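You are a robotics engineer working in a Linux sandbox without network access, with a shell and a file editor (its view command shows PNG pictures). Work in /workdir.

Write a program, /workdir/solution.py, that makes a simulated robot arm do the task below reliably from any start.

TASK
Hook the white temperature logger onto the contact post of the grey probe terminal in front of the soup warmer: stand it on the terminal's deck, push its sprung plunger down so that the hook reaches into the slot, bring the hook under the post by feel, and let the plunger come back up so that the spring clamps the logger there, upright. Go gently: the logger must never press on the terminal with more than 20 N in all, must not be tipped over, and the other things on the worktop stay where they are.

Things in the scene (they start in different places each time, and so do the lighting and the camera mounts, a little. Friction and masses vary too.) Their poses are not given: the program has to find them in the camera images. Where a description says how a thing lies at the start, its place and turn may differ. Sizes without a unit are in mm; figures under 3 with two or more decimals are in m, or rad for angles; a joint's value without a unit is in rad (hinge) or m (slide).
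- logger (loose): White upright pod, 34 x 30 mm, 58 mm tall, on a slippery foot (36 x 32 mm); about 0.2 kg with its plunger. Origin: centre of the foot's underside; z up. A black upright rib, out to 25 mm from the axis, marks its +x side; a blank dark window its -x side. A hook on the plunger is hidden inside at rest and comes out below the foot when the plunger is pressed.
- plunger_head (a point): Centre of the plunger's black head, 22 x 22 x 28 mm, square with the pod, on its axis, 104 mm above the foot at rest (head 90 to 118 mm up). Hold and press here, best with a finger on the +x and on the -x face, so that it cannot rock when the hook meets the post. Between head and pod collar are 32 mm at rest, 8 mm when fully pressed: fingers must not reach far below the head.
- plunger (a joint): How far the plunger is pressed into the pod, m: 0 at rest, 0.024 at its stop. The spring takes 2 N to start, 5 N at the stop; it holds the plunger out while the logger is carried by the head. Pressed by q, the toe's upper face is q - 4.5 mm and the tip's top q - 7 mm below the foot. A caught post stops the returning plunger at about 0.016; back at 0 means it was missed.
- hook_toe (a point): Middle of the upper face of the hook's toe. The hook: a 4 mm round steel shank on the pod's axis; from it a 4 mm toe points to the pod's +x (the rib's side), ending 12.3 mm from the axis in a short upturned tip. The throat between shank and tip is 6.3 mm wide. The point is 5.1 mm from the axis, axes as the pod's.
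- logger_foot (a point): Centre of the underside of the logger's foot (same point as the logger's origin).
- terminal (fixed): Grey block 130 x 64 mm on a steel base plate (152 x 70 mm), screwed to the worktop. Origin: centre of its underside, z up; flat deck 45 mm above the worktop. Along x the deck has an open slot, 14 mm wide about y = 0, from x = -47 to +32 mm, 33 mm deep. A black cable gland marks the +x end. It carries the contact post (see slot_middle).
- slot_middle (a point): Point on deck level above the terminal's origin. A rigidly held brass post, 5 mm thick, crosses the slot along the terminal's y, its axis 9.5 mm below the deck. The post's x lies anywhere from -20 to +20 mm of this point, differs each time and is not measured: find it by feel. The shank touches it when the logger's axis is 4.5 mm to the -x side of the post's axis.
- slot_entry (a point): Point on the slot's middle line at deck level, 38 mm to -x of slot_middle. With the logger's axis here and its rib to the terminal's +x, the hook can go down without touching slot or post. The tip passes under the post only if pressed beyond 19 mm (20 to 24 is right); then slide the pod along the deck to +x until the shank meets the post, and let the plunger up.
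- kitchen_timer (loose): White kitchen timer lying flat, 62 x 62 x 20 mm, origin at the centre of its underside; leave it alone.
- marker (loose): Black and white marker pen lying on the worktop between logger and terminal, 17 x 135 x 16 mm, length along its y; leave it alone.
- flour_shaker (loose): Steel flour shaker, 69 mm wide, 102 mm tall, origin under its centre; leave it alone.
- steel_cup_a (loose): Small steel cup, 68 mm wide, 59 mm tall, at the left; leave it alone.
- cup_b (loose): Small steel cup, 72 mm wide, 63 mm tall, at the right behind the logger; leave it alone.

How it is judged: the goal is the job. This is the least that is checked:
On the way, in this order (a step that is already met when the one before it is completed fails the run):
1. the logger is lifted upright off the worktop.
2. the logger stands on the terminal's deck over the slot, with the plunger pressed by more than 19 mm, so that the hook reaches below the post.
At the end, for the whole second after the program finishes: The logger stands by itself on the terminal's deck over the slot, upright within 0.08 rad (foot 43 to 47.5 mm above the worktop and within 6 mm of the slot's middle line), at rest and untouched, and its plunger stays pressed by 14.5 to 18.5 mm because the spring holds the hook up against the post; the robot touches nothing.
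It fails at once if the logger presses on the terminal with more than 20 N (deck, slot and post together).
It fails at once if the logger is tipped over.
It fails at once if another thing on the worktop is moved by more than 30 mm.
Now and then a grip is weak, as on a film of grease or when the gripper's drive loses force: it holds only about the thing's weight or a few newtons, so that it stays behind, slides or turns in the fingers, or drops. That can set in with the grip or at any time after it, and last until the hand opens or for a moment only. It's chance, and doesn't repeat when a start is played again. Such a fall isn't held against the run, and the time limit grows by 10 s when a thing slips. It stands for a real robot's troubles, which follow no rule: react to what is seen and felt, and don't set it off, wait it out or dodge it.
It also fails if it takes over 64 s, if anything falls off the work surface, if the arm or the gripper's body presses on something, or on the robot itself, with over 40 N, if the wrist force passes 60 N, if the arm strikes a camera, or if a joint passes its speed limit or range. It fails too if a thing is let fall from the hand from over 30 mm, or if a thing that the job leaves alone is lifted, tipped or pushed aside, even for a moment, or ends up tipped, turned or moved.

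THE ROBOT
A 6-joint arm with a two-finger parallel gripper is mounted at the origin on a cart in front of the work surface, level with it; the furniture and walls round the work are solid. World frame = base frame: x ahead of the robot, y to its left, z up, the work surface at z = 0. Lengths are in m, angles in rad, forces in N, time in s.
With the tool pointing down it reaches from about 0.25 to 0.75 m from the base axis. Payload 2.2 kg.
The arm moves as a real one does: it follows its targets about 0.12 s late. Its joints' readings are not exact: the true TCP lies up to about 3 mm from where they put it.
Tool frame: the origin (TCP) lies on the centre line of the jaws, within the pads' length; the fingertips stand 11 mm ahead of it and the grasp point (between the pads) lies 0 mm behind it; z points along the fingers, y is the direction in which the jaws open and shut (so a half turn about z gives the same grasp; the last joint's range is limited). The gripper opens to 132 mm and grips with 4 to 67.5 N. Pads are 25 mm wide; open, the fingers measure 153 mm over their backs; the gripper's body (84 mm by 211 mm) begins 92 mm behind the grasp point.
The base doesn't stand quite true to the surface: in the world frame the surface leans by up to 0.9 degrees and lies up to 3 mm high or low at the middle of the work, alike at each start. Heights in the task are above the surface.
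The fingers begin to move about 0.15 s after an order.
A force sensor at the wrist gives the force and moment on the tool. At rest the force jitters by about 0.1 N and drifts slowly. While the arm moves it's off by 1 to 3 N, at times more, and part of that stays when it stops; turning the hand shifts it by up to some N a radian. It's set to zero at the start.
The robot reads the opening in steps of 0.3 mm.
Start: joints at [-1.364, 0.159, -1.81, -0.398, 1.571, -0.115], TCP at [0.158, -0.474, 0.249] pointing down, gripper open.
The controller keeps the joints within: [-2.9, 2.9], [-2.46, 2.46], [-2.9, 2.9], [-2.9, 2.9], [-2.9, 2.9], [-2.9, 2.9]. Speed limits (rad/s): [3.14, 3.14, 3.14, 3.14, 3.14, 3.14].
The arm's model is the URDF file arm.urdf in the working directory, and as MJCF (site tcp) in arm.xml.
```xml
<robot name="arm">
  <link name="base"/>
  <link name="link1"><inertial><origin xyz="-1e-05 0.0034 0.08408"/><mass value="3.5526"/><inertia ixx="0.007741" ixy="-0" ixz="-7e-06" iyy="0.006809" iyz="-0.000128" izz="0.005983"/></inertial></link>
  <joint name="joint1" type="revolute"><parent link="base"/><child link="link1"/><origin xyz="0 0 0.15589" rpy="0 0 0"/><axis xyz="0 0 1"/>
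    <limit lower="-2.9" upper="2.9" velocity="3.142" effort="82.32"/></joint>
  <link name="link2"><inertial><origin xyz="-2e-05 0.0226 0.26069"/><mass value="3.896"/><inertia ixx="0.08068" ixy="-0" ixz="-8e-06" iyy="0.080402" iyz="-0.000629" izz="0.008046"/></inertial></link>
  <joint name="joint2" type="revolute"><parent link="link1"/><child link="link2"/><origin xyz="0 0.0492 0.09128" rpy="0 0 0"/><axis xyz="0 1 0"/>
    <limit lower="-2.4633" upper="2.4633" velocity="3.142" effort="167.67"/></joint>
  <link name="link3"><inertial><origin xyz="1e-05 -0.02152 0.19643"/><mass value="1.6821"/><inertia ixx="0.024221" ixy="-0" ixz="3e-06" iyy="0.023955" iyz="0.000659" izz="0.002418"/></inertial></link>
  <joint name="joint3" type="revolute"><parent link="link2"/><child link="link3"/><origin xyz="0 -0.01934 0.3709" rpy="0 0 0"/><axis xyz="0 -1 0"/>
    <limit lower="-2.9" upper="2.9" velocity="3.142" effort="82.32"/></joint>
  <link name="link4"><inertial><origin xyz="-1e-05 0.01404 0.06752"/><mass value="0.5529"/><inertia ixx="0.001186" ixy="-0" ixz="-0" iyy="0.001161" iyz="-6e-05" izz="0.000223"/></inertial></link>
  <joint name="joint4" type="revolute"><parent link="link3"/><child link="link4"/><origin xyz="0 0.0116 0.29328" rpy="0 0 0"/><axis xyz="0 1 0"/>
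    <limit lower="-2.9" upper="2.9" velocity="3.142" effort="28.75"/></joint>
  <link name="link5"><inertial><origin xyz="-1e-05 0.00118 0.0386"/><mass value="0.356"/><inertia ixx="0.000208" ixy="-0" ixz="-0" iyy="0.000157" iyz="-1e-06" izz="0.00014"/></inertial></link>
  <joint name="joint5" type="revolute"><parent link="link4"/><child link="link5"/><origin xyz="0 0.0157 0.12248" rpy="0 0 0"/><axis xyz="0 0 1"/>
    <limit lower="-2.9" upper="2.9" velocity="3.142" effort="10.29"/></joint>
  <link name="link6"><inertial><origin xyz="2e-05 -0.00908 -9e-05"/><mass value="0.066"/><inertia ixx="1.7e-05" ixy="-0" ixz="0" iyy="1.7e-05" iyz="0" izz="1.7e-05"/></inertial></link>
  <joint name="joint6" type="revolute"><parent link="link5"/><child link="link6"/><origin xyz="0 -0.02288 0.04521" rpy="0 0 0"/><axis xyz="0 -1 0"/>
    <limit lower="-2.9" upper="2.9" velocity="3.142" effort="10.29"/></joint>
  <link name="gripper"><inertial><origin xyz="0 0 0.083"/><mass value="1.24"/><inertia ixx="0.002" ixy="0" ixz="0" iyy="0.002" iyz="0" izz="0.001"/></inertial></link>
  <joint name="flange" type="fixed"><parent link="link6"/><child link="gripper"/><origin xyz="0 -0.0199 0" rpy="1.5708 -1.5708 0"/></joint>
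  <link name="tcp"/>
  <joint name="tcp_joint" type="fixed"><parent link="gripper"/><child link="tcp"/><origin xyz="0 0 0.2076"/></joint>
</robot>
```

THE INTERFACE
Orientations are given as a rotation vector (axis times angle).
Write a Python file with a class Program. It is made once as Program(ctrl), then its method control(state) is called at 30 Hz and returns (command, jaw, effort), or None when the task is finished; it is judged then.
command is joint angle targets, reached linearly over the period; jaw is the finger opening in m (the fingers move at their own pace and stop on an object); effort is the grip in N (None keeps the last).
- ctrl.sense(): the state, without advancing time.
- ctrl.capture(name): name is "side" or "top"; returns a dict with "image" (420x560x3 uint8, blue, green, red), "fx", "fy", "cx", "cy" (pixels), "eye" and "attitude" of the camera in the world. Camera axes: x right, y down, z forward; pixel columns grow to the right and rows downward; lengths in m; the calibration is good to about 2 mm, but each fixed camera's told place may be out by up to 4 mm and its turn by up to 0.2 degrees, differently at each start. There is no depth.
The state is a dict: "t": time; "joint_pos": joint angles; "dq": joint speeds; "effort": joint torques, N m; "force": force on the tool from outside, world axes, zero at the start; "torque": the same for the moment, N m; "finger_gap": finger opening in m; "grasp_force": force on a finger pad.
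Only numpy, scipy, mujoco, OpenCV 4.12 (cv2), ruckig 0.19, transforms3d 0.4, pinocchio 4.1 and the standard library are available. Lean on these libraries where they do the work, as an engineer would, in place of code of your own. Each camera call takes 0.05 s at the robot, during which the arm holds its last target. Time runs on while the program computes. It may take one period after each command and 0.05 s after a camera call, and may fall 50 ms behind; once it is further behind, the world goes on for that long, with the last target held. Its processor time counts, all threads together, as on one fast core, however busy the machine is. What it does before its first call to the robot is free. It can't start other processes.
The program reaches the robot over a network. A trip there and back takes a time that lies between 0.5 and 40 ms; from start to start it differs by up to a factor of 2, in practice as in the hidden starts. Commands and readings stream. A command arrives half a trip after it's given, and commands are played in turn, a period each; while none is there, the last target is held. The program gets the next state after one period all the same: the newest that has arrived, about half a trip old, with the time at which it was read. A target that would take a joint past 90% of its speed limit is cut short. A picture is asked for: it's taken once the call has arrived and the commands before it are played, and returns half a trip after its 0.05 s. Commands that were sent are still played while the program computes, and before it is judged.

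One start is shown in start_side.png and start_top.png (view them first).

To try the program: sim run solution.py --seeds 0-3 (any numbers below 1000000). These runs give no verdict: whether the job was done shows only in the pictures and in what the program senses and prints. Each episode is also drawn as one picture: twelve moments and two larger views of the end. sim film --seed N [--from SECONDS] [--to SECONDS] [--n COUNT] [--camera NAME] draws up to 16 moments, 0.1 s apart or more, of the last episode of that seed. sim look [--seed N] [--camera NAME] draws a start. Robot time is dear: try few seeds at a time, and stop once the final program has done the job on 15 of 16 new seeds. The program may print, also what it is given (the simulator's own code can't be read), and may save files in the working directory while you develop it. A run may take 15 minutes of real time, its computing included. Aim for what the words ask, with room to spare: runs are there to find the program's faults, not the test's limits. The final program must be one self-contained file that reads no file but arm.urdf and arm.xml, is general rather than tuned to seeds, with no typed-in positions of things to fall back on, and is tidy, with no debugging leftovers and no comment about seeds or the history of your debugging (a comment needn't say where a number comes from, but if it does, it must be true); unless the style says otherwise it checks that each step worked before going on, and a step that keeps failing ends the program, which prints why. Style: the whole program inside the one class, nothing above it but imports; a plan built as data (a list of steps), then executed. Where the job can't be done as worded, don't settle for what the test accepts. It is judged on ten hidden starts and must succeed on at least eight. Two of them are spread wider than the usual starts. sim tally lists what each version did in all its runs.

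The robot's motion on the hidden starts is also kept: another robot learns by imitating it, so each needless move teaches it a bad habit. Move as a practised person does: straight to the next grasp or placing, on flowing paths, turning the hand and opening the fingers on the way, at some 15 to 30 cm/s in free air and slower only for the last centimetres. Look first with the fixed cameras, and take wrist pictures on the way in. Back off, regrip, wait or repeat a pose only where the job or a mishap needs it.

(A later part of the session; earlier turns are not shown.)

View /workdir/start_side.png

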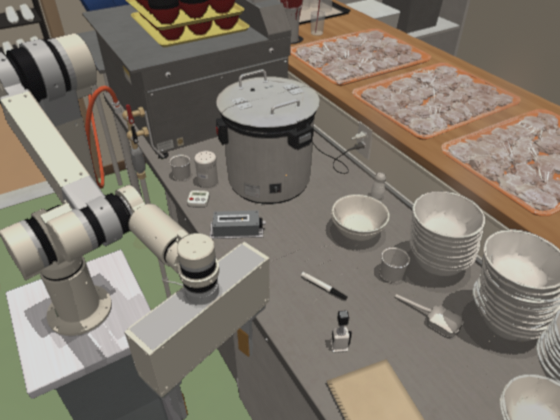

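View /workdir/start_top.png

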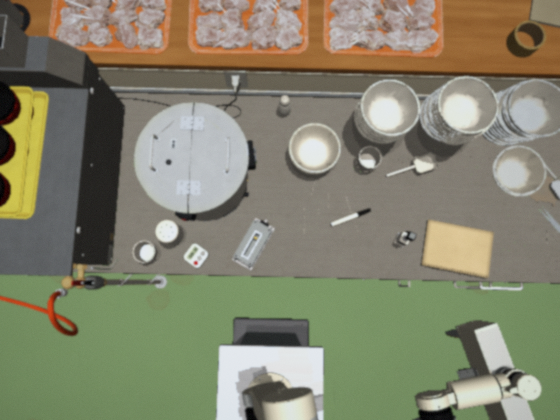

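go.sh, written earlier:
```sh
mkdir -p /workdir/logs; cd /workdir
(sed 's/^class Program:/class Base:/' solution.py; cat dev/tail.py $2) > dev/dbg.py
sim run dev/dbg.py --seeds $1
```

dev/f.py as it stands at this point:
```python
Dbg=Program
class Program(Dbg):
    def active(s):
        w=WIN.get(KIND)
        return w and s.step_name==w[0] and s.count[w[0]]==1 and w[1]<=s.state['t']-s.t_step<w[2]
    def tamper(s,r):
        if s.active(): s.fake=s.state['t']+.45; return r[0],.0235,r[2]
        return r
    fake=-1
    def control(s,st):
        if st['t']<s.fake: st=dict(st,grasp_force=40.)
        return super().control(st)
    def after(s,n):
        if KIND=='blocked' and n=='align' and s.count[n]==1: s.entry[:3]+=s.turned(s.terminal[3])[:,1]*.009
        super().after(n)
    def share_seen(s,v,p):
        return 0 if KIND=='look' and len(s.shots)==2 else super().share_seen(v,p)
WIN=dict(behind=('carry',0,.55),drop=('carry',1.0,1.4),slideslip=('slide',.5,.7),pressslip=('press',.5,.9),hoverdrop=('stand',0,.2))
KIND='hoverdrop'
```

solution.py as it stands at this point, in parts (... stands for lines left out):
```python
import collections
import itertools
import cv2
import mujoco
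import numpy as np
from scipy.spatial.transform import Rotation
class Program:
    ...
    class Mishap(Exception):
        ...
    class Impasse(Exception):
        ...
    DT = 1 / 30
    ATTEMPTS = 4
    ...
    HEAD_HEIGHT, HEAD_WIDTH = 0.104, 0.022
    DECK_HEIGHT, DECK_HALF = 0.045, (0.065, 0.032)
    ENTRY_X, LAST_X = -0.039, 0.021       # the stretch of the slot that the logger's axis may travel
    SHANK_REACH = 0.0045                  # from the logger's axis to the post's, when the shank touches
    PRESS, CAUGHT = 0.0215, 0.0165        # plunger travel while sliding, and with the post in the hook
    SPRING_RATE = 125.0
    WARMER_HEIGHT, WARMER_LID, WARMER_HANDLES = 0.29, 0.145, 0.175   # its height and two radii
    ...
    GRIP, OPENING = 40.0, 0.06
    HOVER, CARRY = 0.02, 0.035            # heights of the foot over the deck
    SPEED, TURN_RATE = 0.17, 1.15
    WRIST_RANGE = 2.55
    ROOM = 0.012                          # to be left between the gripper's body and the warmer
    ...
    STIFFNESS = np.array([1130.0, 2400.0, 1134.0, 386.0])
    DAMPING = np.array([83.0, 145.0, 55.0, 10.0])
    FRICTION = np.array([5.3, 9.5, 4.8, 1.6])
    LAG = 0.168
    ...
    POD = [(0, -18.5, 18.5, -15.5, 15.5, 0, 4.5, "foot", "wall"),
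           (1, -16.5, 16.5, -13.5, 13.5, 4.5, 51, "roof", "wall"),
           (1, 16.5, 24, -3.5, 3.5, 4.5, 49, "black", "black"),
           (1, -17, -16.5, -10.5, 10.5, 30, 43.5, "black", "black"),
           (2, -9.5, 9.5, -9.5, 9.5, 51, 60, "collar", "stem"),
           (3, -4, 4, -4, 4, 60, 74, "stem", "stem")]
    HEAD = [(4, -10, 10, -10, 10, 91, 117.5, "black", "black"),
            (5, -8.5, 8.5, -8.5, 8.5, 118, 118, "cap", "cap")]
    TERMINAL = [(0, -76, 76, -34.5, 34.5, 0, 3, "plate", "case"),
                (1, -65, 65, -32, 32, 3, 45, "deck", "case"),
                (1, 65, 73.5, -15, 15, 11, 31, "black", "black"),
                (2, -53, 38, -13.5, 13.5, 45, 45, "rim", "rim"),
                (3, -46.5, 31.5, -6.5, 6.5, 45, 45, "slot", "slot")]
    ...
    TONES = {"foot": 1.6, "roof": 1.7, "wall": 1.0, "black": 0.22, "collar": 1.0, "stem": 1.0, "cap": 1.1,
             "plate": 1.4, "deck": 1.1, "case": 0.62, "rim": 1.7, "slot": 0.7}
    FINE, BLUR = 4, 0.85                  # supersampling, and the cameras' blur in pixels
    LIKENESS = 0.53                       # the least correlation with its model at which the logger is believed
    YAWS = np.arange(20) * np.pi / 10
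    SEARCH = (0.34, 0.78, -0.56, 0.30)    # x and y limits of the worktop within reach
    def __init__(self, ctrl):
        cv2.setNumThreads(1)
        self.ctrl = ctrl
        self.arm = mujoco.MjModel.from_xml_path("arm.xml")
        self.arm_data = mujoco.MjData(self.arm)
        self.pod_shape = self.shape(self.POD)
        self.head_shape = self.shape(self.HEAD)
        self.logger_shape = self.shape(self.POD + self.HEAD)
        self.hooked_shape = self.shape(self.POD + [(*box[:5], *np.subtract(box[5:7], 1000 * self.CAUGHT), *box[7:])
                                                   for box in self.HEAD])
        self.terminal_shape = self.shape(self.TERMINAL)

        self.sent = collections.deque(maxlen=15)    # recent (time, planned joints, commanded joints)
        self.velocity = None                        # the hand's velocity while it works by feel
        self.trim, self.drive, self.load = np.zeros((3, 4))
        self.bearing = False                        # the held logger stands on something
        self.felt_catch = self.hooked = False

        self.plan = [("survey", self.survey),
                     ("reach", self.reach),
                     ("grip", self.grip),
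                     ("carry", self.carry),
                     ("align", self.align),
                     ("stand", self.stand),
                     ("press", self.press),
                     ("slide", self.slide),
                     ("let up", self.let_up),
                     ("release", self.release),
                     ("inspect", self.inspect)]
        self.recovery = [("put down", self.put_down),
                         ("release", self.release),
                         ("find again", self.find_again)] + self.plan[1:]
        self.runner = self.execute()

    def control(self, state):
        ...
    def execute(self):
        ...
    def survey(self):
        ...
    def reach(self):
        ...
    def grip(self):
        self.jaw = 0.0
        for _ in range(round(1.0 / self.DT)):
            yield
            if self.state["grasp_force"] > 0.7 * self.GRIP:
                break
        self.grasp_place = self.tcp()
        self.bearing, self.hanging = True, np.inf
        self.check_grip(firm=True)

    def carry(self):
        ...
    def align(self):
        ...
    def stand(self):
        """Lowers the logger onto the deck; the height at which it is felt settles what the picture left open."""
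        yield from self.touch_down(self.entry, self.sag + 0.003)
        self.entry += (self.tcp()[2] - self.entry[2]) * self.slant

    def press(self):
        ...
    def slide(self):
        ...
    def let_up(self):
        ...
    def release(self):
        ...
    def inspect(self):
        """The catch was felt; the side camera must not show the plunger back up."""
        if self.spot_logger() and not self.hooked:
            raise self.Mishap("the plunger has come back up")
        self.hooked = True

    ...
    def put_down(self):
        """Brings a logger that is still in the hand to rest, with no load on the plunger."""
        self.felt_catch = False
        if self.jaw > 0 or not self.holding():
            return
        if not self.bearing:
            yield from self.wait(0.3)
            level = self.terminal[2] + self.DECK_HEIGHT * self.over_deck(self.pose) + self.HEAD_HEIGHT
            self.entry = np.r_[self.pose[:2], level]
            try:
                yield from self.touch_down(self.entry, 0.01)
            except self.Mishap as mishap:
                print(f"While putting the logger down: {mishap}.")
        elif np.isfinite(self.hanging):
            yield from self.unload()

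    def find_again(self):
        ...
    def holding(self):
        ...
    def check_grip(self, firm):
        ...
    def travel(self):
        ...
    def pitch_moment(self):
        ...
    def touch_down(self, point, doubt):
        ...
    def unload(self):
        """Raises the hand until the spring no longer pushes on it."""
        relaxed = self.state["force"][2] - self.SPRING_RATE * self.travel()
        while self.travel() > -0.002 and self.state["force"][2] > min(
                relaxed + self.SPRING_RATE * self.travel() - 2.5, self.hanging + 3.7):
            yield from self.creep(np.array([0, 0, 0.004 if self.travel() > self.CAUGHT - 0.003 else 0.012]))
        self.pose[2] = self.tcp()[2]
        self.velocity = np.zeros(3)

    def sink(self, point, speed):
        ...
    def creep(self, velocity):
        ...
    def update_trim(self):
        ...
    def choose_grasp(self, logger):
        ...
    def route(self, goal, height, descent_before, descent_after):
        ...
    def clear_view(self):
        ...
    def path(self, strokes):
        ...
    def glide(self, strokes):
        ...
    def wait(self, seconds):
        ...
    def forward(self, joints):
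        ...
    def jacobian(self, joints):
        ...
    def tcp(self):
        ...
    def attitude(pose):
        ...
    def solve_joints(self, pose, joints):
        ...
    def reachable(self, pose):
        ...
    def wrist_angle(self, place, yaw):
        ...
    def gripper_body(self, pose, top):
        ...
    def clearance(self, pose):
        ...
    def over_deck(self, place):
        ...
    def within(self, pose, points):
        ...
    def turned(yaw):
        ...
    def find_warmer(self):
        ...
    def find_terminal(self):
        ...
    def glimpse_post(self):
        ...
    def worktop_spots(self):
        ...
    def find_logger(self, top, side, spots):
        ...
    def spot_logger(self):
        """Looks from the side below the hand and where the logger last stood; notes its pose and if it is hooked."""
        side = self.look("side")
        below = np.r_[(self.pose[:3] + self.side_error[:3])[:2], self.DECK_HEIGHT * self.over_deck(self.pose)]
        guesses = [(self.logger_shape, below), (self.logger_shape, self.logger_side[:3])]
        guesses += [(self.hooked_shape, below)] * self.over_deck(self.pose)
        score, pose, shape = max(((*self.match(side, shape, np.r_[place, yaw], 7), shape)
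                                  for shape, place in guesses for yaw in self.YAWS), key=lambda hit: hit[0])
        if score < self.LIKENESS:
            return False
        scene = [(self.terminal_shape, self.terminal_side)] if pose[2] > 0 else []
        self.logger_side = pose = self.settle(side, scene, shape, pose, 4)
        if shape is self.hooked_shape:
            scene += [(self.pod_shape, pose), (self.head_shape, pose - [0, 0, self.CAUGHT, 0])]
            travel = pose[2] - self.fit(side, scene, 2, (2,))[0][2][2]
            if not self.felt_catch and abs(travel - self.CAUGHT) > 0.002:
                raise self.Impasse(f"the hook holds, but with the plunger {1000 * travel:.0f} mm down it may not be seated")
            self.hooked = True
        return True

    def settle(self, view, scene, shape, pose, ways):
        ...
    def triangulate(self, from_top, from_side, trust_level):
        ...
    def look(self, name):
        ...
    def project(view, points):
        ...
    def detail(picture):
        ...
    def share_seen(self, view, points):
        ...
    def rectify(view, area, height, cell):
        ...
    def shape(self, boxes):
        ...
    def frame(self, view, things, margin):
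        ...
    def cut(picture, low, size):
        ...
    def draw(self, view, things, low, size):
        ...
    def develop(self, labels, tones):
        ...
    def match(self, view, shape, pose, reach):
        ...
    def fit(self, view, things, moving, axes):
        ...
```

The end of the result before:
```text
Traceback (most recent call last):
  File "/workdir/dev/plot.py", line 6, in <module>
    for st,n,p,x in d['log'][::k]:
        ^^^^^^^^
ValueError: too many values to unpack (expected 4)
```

```bash
cd /workdir; python - <<'E'
s=open('solution.py').read()
def rep(a,b):
    global s
    assert s.count(a)==1,a
    s=s.replace(a,b)
rep("""        self.entry += (self.tcp()[2] - self.entry[2]) * self.slant
""","""        early = -self.travel()
        self.entry += early * self.slant
        if abs(early) > 0.006:
            raise self.Mishap(f"the foot landed {1000 * early:+.0f} mm from the deck's height, so the head has slipped")
""")
rep("""        while self.travel() > -0.002 and self.state["force"][2] > min(
                relaxed + self.SPRING_RATE * self.travel() - 2.5, self.hanging + 3.7):
""","""        while self.travel() > -0.002:
            limit = relaxed + self.SPRING_RATE * self.travel() - 2.5
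            if self.state["force"][2] < np.clip(limit, self.hanging + 1.5, self.hanging + 3.7):
                break
""")
rep("""            self.hooked = True
        return True""","""            aside = (pose - self.terminal_side)[:3] @ self.turned(self.terminal[3])[:, 1]
            print(f"Seen with the plunger {1000 * travel:.1f} mm down, {1000 * aside:+.1f} mm off the slot's middle line.")
            self.hooked = True
        return True""")
rep("""        self.bearing = False                        # the held logger stands on something
""","""        self.bearing = False                        # the held logger stands on something
        self.hanging = None                         # the upward force read with the logger hanging free
""")
rep("self.bearing, self.hanging = True, np.inf","self.bearing, self.hanging = True, None")
rep("elif np.isfinite(self.hanging):","elif self.hanging is not None:")
open('solution.py','w').write(s)
E
(cat dev/fault.py; echo "KIND='hoverdrop'") > dev/f.py; bash dev/go.sh 113 dev/f.py; python -m pyflakes solution.py 2>/dev/null; awk 'length>125' solution.py
```

```text
seed 113: ran (20.47 s, 0.68 s of it while the program computed)
  peaks (forces smoothed over 0.04 s; joint_speed as a share of its limit): {'wrist_N': 5.54, 'joint_speed': 0.41}
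  printed:
    Step 'stand' failed: the foot landed +19 mm from the deck's height, so the head has slipped.
    Seen with the plunger 15.6 mm down, +0.6 mm off the slot's middle line.
    The logger is hooked onto the post.
    15583079.pkl lean 0.00 shift [-2.5  3. ] sag 1.7; find again: pose [-41.  -2.  45.] yaw -0.06 post -1.6; lean 0.00 shift [-2.  -0.2] sag 0.0; surprise -0.1; felt-seen 1.3 depth 21.9; caught 16.5; cam travel 15.6; inspect: pose [-5.3  0.6 45. ] yaw -0.04 post -1.6
seed 113 drawn, picture: /workdir/pics/film_75_113.png
1 run
        pixels = np.vstack([self.project(view, self.within(pose, shape["corners"].reshape(-1, 3))) for shape, pose in things])
            shares = cv2.GaussianBlur(shares.reshape(*grey.shape, count).astype(np.float32) / self.FINE ** 2, (0, 0), self.BLUR)
                pictures.append((self.develop(labels, np.r_[0, tones]) + self.develop(labels, np.eye(count)[0]) * behind).ravel())
```

```bash
cd /workdir; python - <<'E'
s=open('solution.py').read()
def rep(a,b):
    global s
    assert s.count(a)==1,a
    s=s.replace(a,b)
rep("""        pixels = np.vstack([self.project(view, self.within(pose, shape["corners"].reshape(-1, 3))) for shape, pose in things])
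""","""        corners = np.vstack([self.within(pose, shape["corners"].reshape(-1, 3)) for shape, pose in things])
        pixels = self.project(view, corners)
""")
rep("""            shares = cv2.GaussianBlur(shares.reshape(*grey.shape, count).astype(np.float32) / self.FINE ** 2, (0, 0), self.BLUR)
""","""            shares = shares.reshape(*grey.shape, count).astype(np.float32) / self.FINE ** 2
            shares = cv2.GaussianBlur(shares, (0, 0), self.BLUR)
""")
rep("""                pictures.append((self.develop(labels, np.r_[0, tones]) + self.develop(labels, np.eye(count)[0]) * behind).ravel())
""","""                picture = self.develop(labels, np.r_[0, tones]) + self.develop(labels, np.eye(count)[0]) * behind
                pictures.append(picture.ravel())
""")
open('solution.py','w').write(s)
E
sim run solution.py --seeds 2000-2007 | grep -v drawn
```

```text
seed 2000: ran (15.76 s, 0.56 s of it while the program computed)
  peaks (forces smoothed over 0.04 s; joint_speed as a share of its limit): {'wrist_N': 5.24, 'joint_speed': 0.49}
  printed:
    Seen with the plunger 15.9 mm down, +0.3 mm off the slot's middle line.
    The logger is hooked onto the post.
seed 2001: ran (17.8 s, 0.57 s of it while the program computed)
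  peaks (forces smoothed over 0.04 s; joint_speed as a share of its limit): {'wrist_N': 5.22, 'joint_speed': 0.68}
  printed:
    Seen with the plunger 16.0 mm down, +0.4 mm off the slot's middle line.
    The logger is hooked onto the post.
seed 2002: ran (17.17 s, 0.55 s of it while the program computed)
  peaks (forces smoothed over 0.04 s; joint_speed as a share of its limit): {'wrist_N': 5.46, 'joint_speed': 0.32}
  printed:
    Seen with the plunger 16.3 mm down, +0.4 mm off the slot's middle line.
    The logger is hooked onto the post.
seed 2003: ran (17.77 s, 0.57 s of it while the program computed)
  peaks (forces smoothed over 0.04 s; joint_speed as a share of its limit): {'wrist_N': 5.43, 'joint_speed': 0.6}
  printed:
    Seen with the plunger 16.3 mm down, +0.5 mm off the slot's middle line.
    The logger is hooked onto the post.
seed 2004: ran (15.72 s, 0.57 s of it while the program computed)
  peaks (forces smoothed over 0.04 s; joint_speed as a share of its limit): {'wrist_N': 5.36, 'joint_speed': 0.5}
  printed:
    Seen with the plunger 16.5 mm down, +0.7 mm off the slot's middle line.
    The logger is hooked onto the post.
seed 2005: ran (15.03 s, 0.56 s of it while the program computed)
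  peaks (forces smoothed over 0.04 s; joint_speed as a share of its limit): {'wrist_N': 5.57, 'joint_speed': 0.56}
  printed:
    Seen with the plunger 16.8 mm down, +2.3 mm off the slot's middle line.
    The logger is hooked onto the post.
seed 2006: ran (16.37 s, 0.51 s of it while the program computed)
  peaks (forces smoothed over 0.04 s; joint_speed as a share of its limit): {'wrist_N': 5.42, 'joint_speed': 0.49}
  printed:
    Seen with the plunger 16.2 mm down, +0.2 mm off the slot's middle line.
    The logger is hooked onto the post.
seed 2007: ran (15.92 s, 0.55 s of it while the program computed)
  peaks (forces smoothed over 0.04 s; joint_speed as a share of its limit): {'wrist_N': 5.27, 'joint_speed': 0.64}
  printed:
    Seen with the plunger 16.0 mm down, -0.0 mm off the slot's middle line.
    The logger is hooked onto the post.
8 run
```

```bash
cd /workdir; sim run solution.py --seeds 2008-2015 | grep -v drawn; sim tally; python - <<'E'
import cv2,glob,numpy as np
ims=[cv2.imread(glob.glob('pics/film_*_%d.png'%s)[0])[675:,600:][130:380,170:470] for s in range(2000,2016)]
cv2.imwrite('pics/a.png',cv2.resize(np.vstack([np.hstack(ims[i:i+4]) for i in range(0,16,4)]),None,fx=1.5,fy=1.5,interpolation=cv2.INTER_CUBIC))
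E
```

View /workdir/pics/a.png

```text
seed 2008: ran (16.82 s, 0.53 s of it while the program computed)
  peaks (forces smoothed over 0.04 s; joint_speed as a share of its limit): {'wrist_N': 5.1, 'joint_speed': 0.57}
  printed:
    Seen with the plunger 15.6 mm down, +0.6 mm off the slot's middle line.
    The logger is hooked onto the post.
seed 2009: ran (16.12 s, 0.53 s of it while the program computed)
  peaks (forces smoothed over 0.04 s; joint_speed as a share of its limit): {'wrist_N': 5.38, 'joint_speed': 0.67}
  printed:
    Seen with the plunger 16.5 mm down, +0.5 mm off the slot's middle line.
    The logger is hooked onto the post.
seed 2010: ran (17.35 s, 0.55 s of it while the program computed)
  peaks (forces smoothed over 0.04 s; joint_speed as a share of its limit): {'wrist_N': 5.58, 'joint_speed': 0.42}
  printed:
    Seen with the plunger 16.0 mm down, +0.4 mm off the slot's middle line.
    The logger is hooked onto the post.
seed 2011: ran (17.29 s, 0.53 s of it while the program computed)
  peaks (forces smoothed over 0.04 s; joint_speed as a share of its limit): {'wrist_N': 5.3, 'joint_speed': 0.68}
  printed:
    Seen with the plunger 15.8 mm down, +2.1 mm off the slot's middle line.
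    The logger is hooked onto the post.
seed 2012: ran (16.54 s, 0.83 s of it while the program computed)
  peaks (forces smoothed over 0.04 s; joint_speed as a share of its limit): {'wrist_N': 5.24, 'joint_speed': 0.65}
  printed:
    Seen with the plunger 16.0 mm down, +0.2 mm off the slot's middle line.
    The logger is hooked onto the post.
seed 2013: ran (16.88 s, 0.58 s of it while the program computed)
  peaks (forces smoothed over 0.04 s; joint_speed as a share of its limit): {'wrist_N': 5.39, 'joint_speed': 0.56}
  printed:
    Seen with the plunger 16.5 mm down, -0.3 mm off the slot's middle line.
    The logger is hooked onto the post.
seed 2014: ran (17.12 s, 0.56 s of it while the program computed)
  peaks (forces smoothed over 0.04 s; joint_speed as a share of its limit): {'wrist_N': 5.5, 'joint_speed': 0.29}
  printed:
    Seen with the plunger 15.7 mm down, +0.4 mm off the slot's middle line.
    The logger is hooked onto the post.
seed 2015: ran (16.47 s, 0.56 s of it while the program computed)
  peaks (forces smoothed over 0.04 s; joint_speed as a share of its limit): {'wrist_N': 5.81, 'joint_speed': 0.26}
  printed:
    Seen with the plunger 15.7 mm down, +0.1 mm off the slot's middle line.
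    The logger is hooked onto the post.
8 run
versions 1-4: 59 runs
version 5, dev/dbg.py: 6 runs, on seeds 100-105; peak wrist force 6 N, highest fall 0 mm, largest shift of a thing to be left alone 0 mm
version 6, dev/dbg.py: 1 runs, on seeds 110; peak wrist force 6 N, highest fall 0 mm, largest shift of a thing to be left alone 0 mm
version 7, dev/dbg.py: 1 runs, on seeds 111; peak wrist force 0 N, highest fall 0 mm, largest shift of a thing to be left alone 0 mm
version 8, dev/dbg.py: 1 runs, on seeds 112; peak wrist force 7 N, highest fall 0 mm, largest shift of a thing to be left alone 0 mm
version 9, dev/dbg.py: 1 runs, on seeds 113; peak wrist force 5 N, highest fall 0 mm, largest shift of a thing to be left alone 0 mm
version 10, dev/dbg.py: 1 runs, on seeds 114; peak wrist force 6 N, highest fall 0 mm, largest shift of a thing to be left alone 0 mm
version 11, dev/dbg.py: 1 runs, on seeds 110; peak wrist force 6 N, highest fall 0 mm, largest shift of a thing to be left alone 0 mm
version 12, dev/dbg.py: 1 runs, on seeds 111; peak wrist force 4 N, highest fall 42 mm, largest shift of a thing to be left alone 0 mm
version 13, dev/dbg.py: 1 runs, on seeds 112; peak wrist force 5 N, highest fall 0 mm, largest shift of a thing to be left alone 0 mm
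version 14, dev/dbg.py: 1 runs, on seeds 113; peak wrist force 8 N, highest fall 11 mm, largest shift of a thing to be left alone 0 mm
version 15, dev/dbg.py: 1 runs, on seeds 113; peak wrist force 6 N, highest fall 11 mm, largest shift of a thing to be left alone 0 mm
version 16, solution.py as it stands: 16 runs, on seeds 2000-2015; peak wrist force 6 N, highest fall 0 mm, largest shift of a thing to be left alone 0 mm
```

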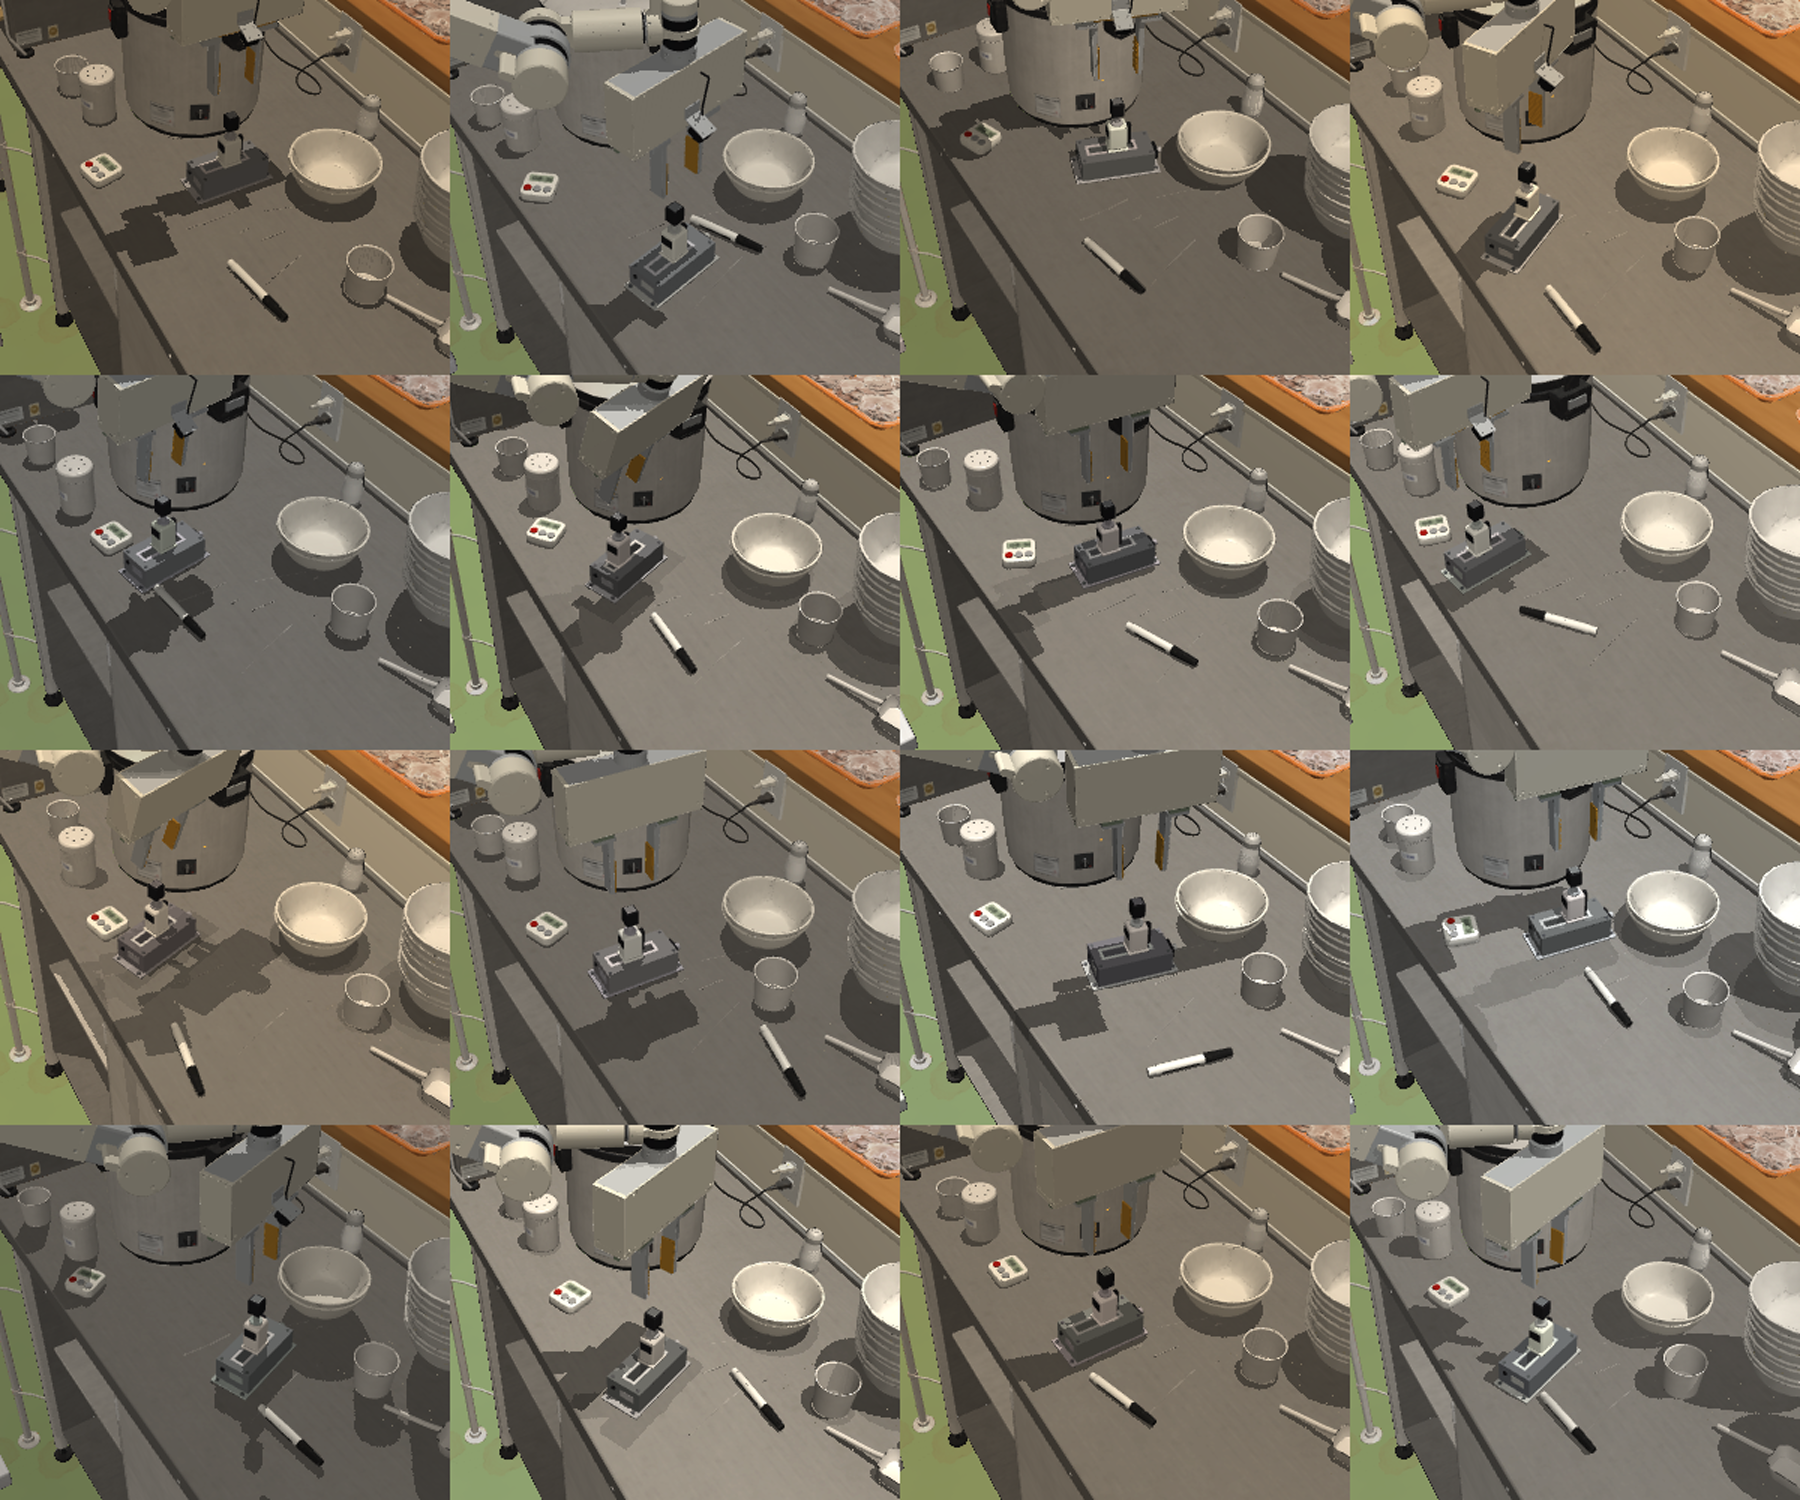

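```bash
cd /workdir; for s in 2002 2005 2008 2011; do sim film --seed $s --from 13 --to 13.2 --n 1 --camera top; done; ls -t pics | head -5
```

```text
picture: /workdir/pics/part_0_2002.png
picture: /workdir/pics/part_1_2005.png
picture: /workdir/pics/part_2_2008.png
picture: /workdir/pics/part_3_2011.png
part_3_2011.png
part_2_2008.png
part_1_2005.png
part_0_2002.png
a.png
```

```bash
cd /workdir; python - <<'E'
import cv2,glob,numpy as np
ims=[cv2.imread(f) for f in sorted(glob.glob('pics/part_*'))]; print(ims[0].shape)
h,w=ims[0].shape[:2]
ims=[cv2.resize(i[int(.15*h):int(.75*h),int(.2*w):int(.7*w)],(800,720),interpolation=cv2.INTER_CUBIC) for i in ims]
cv2.imwrite('pics/a.png',np.vstack([np.hstack(ims[:2]),np.hstack(ims[2:])]))
E
```

View /workdir/pics/a.png

```text
(450, 1200, 3)
```

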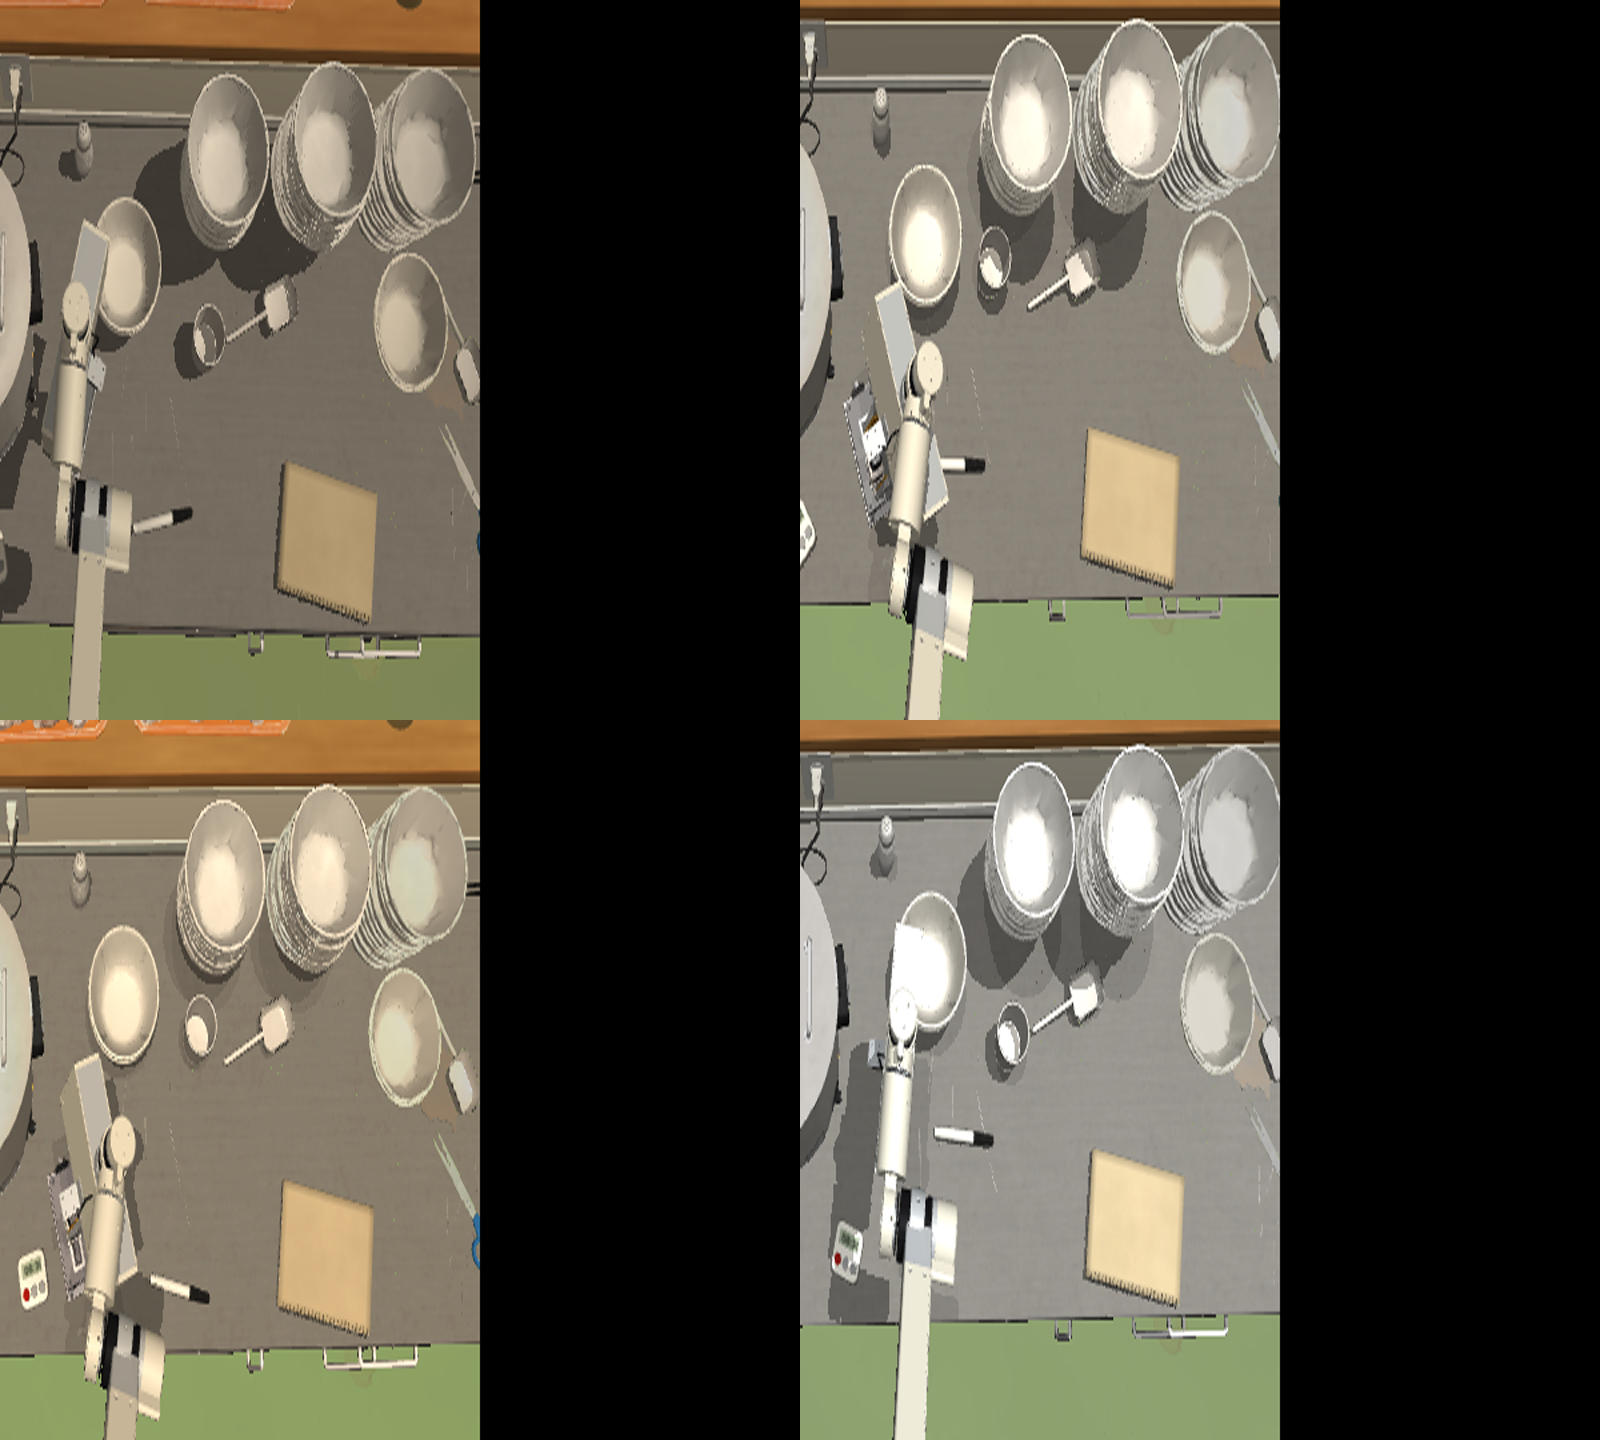

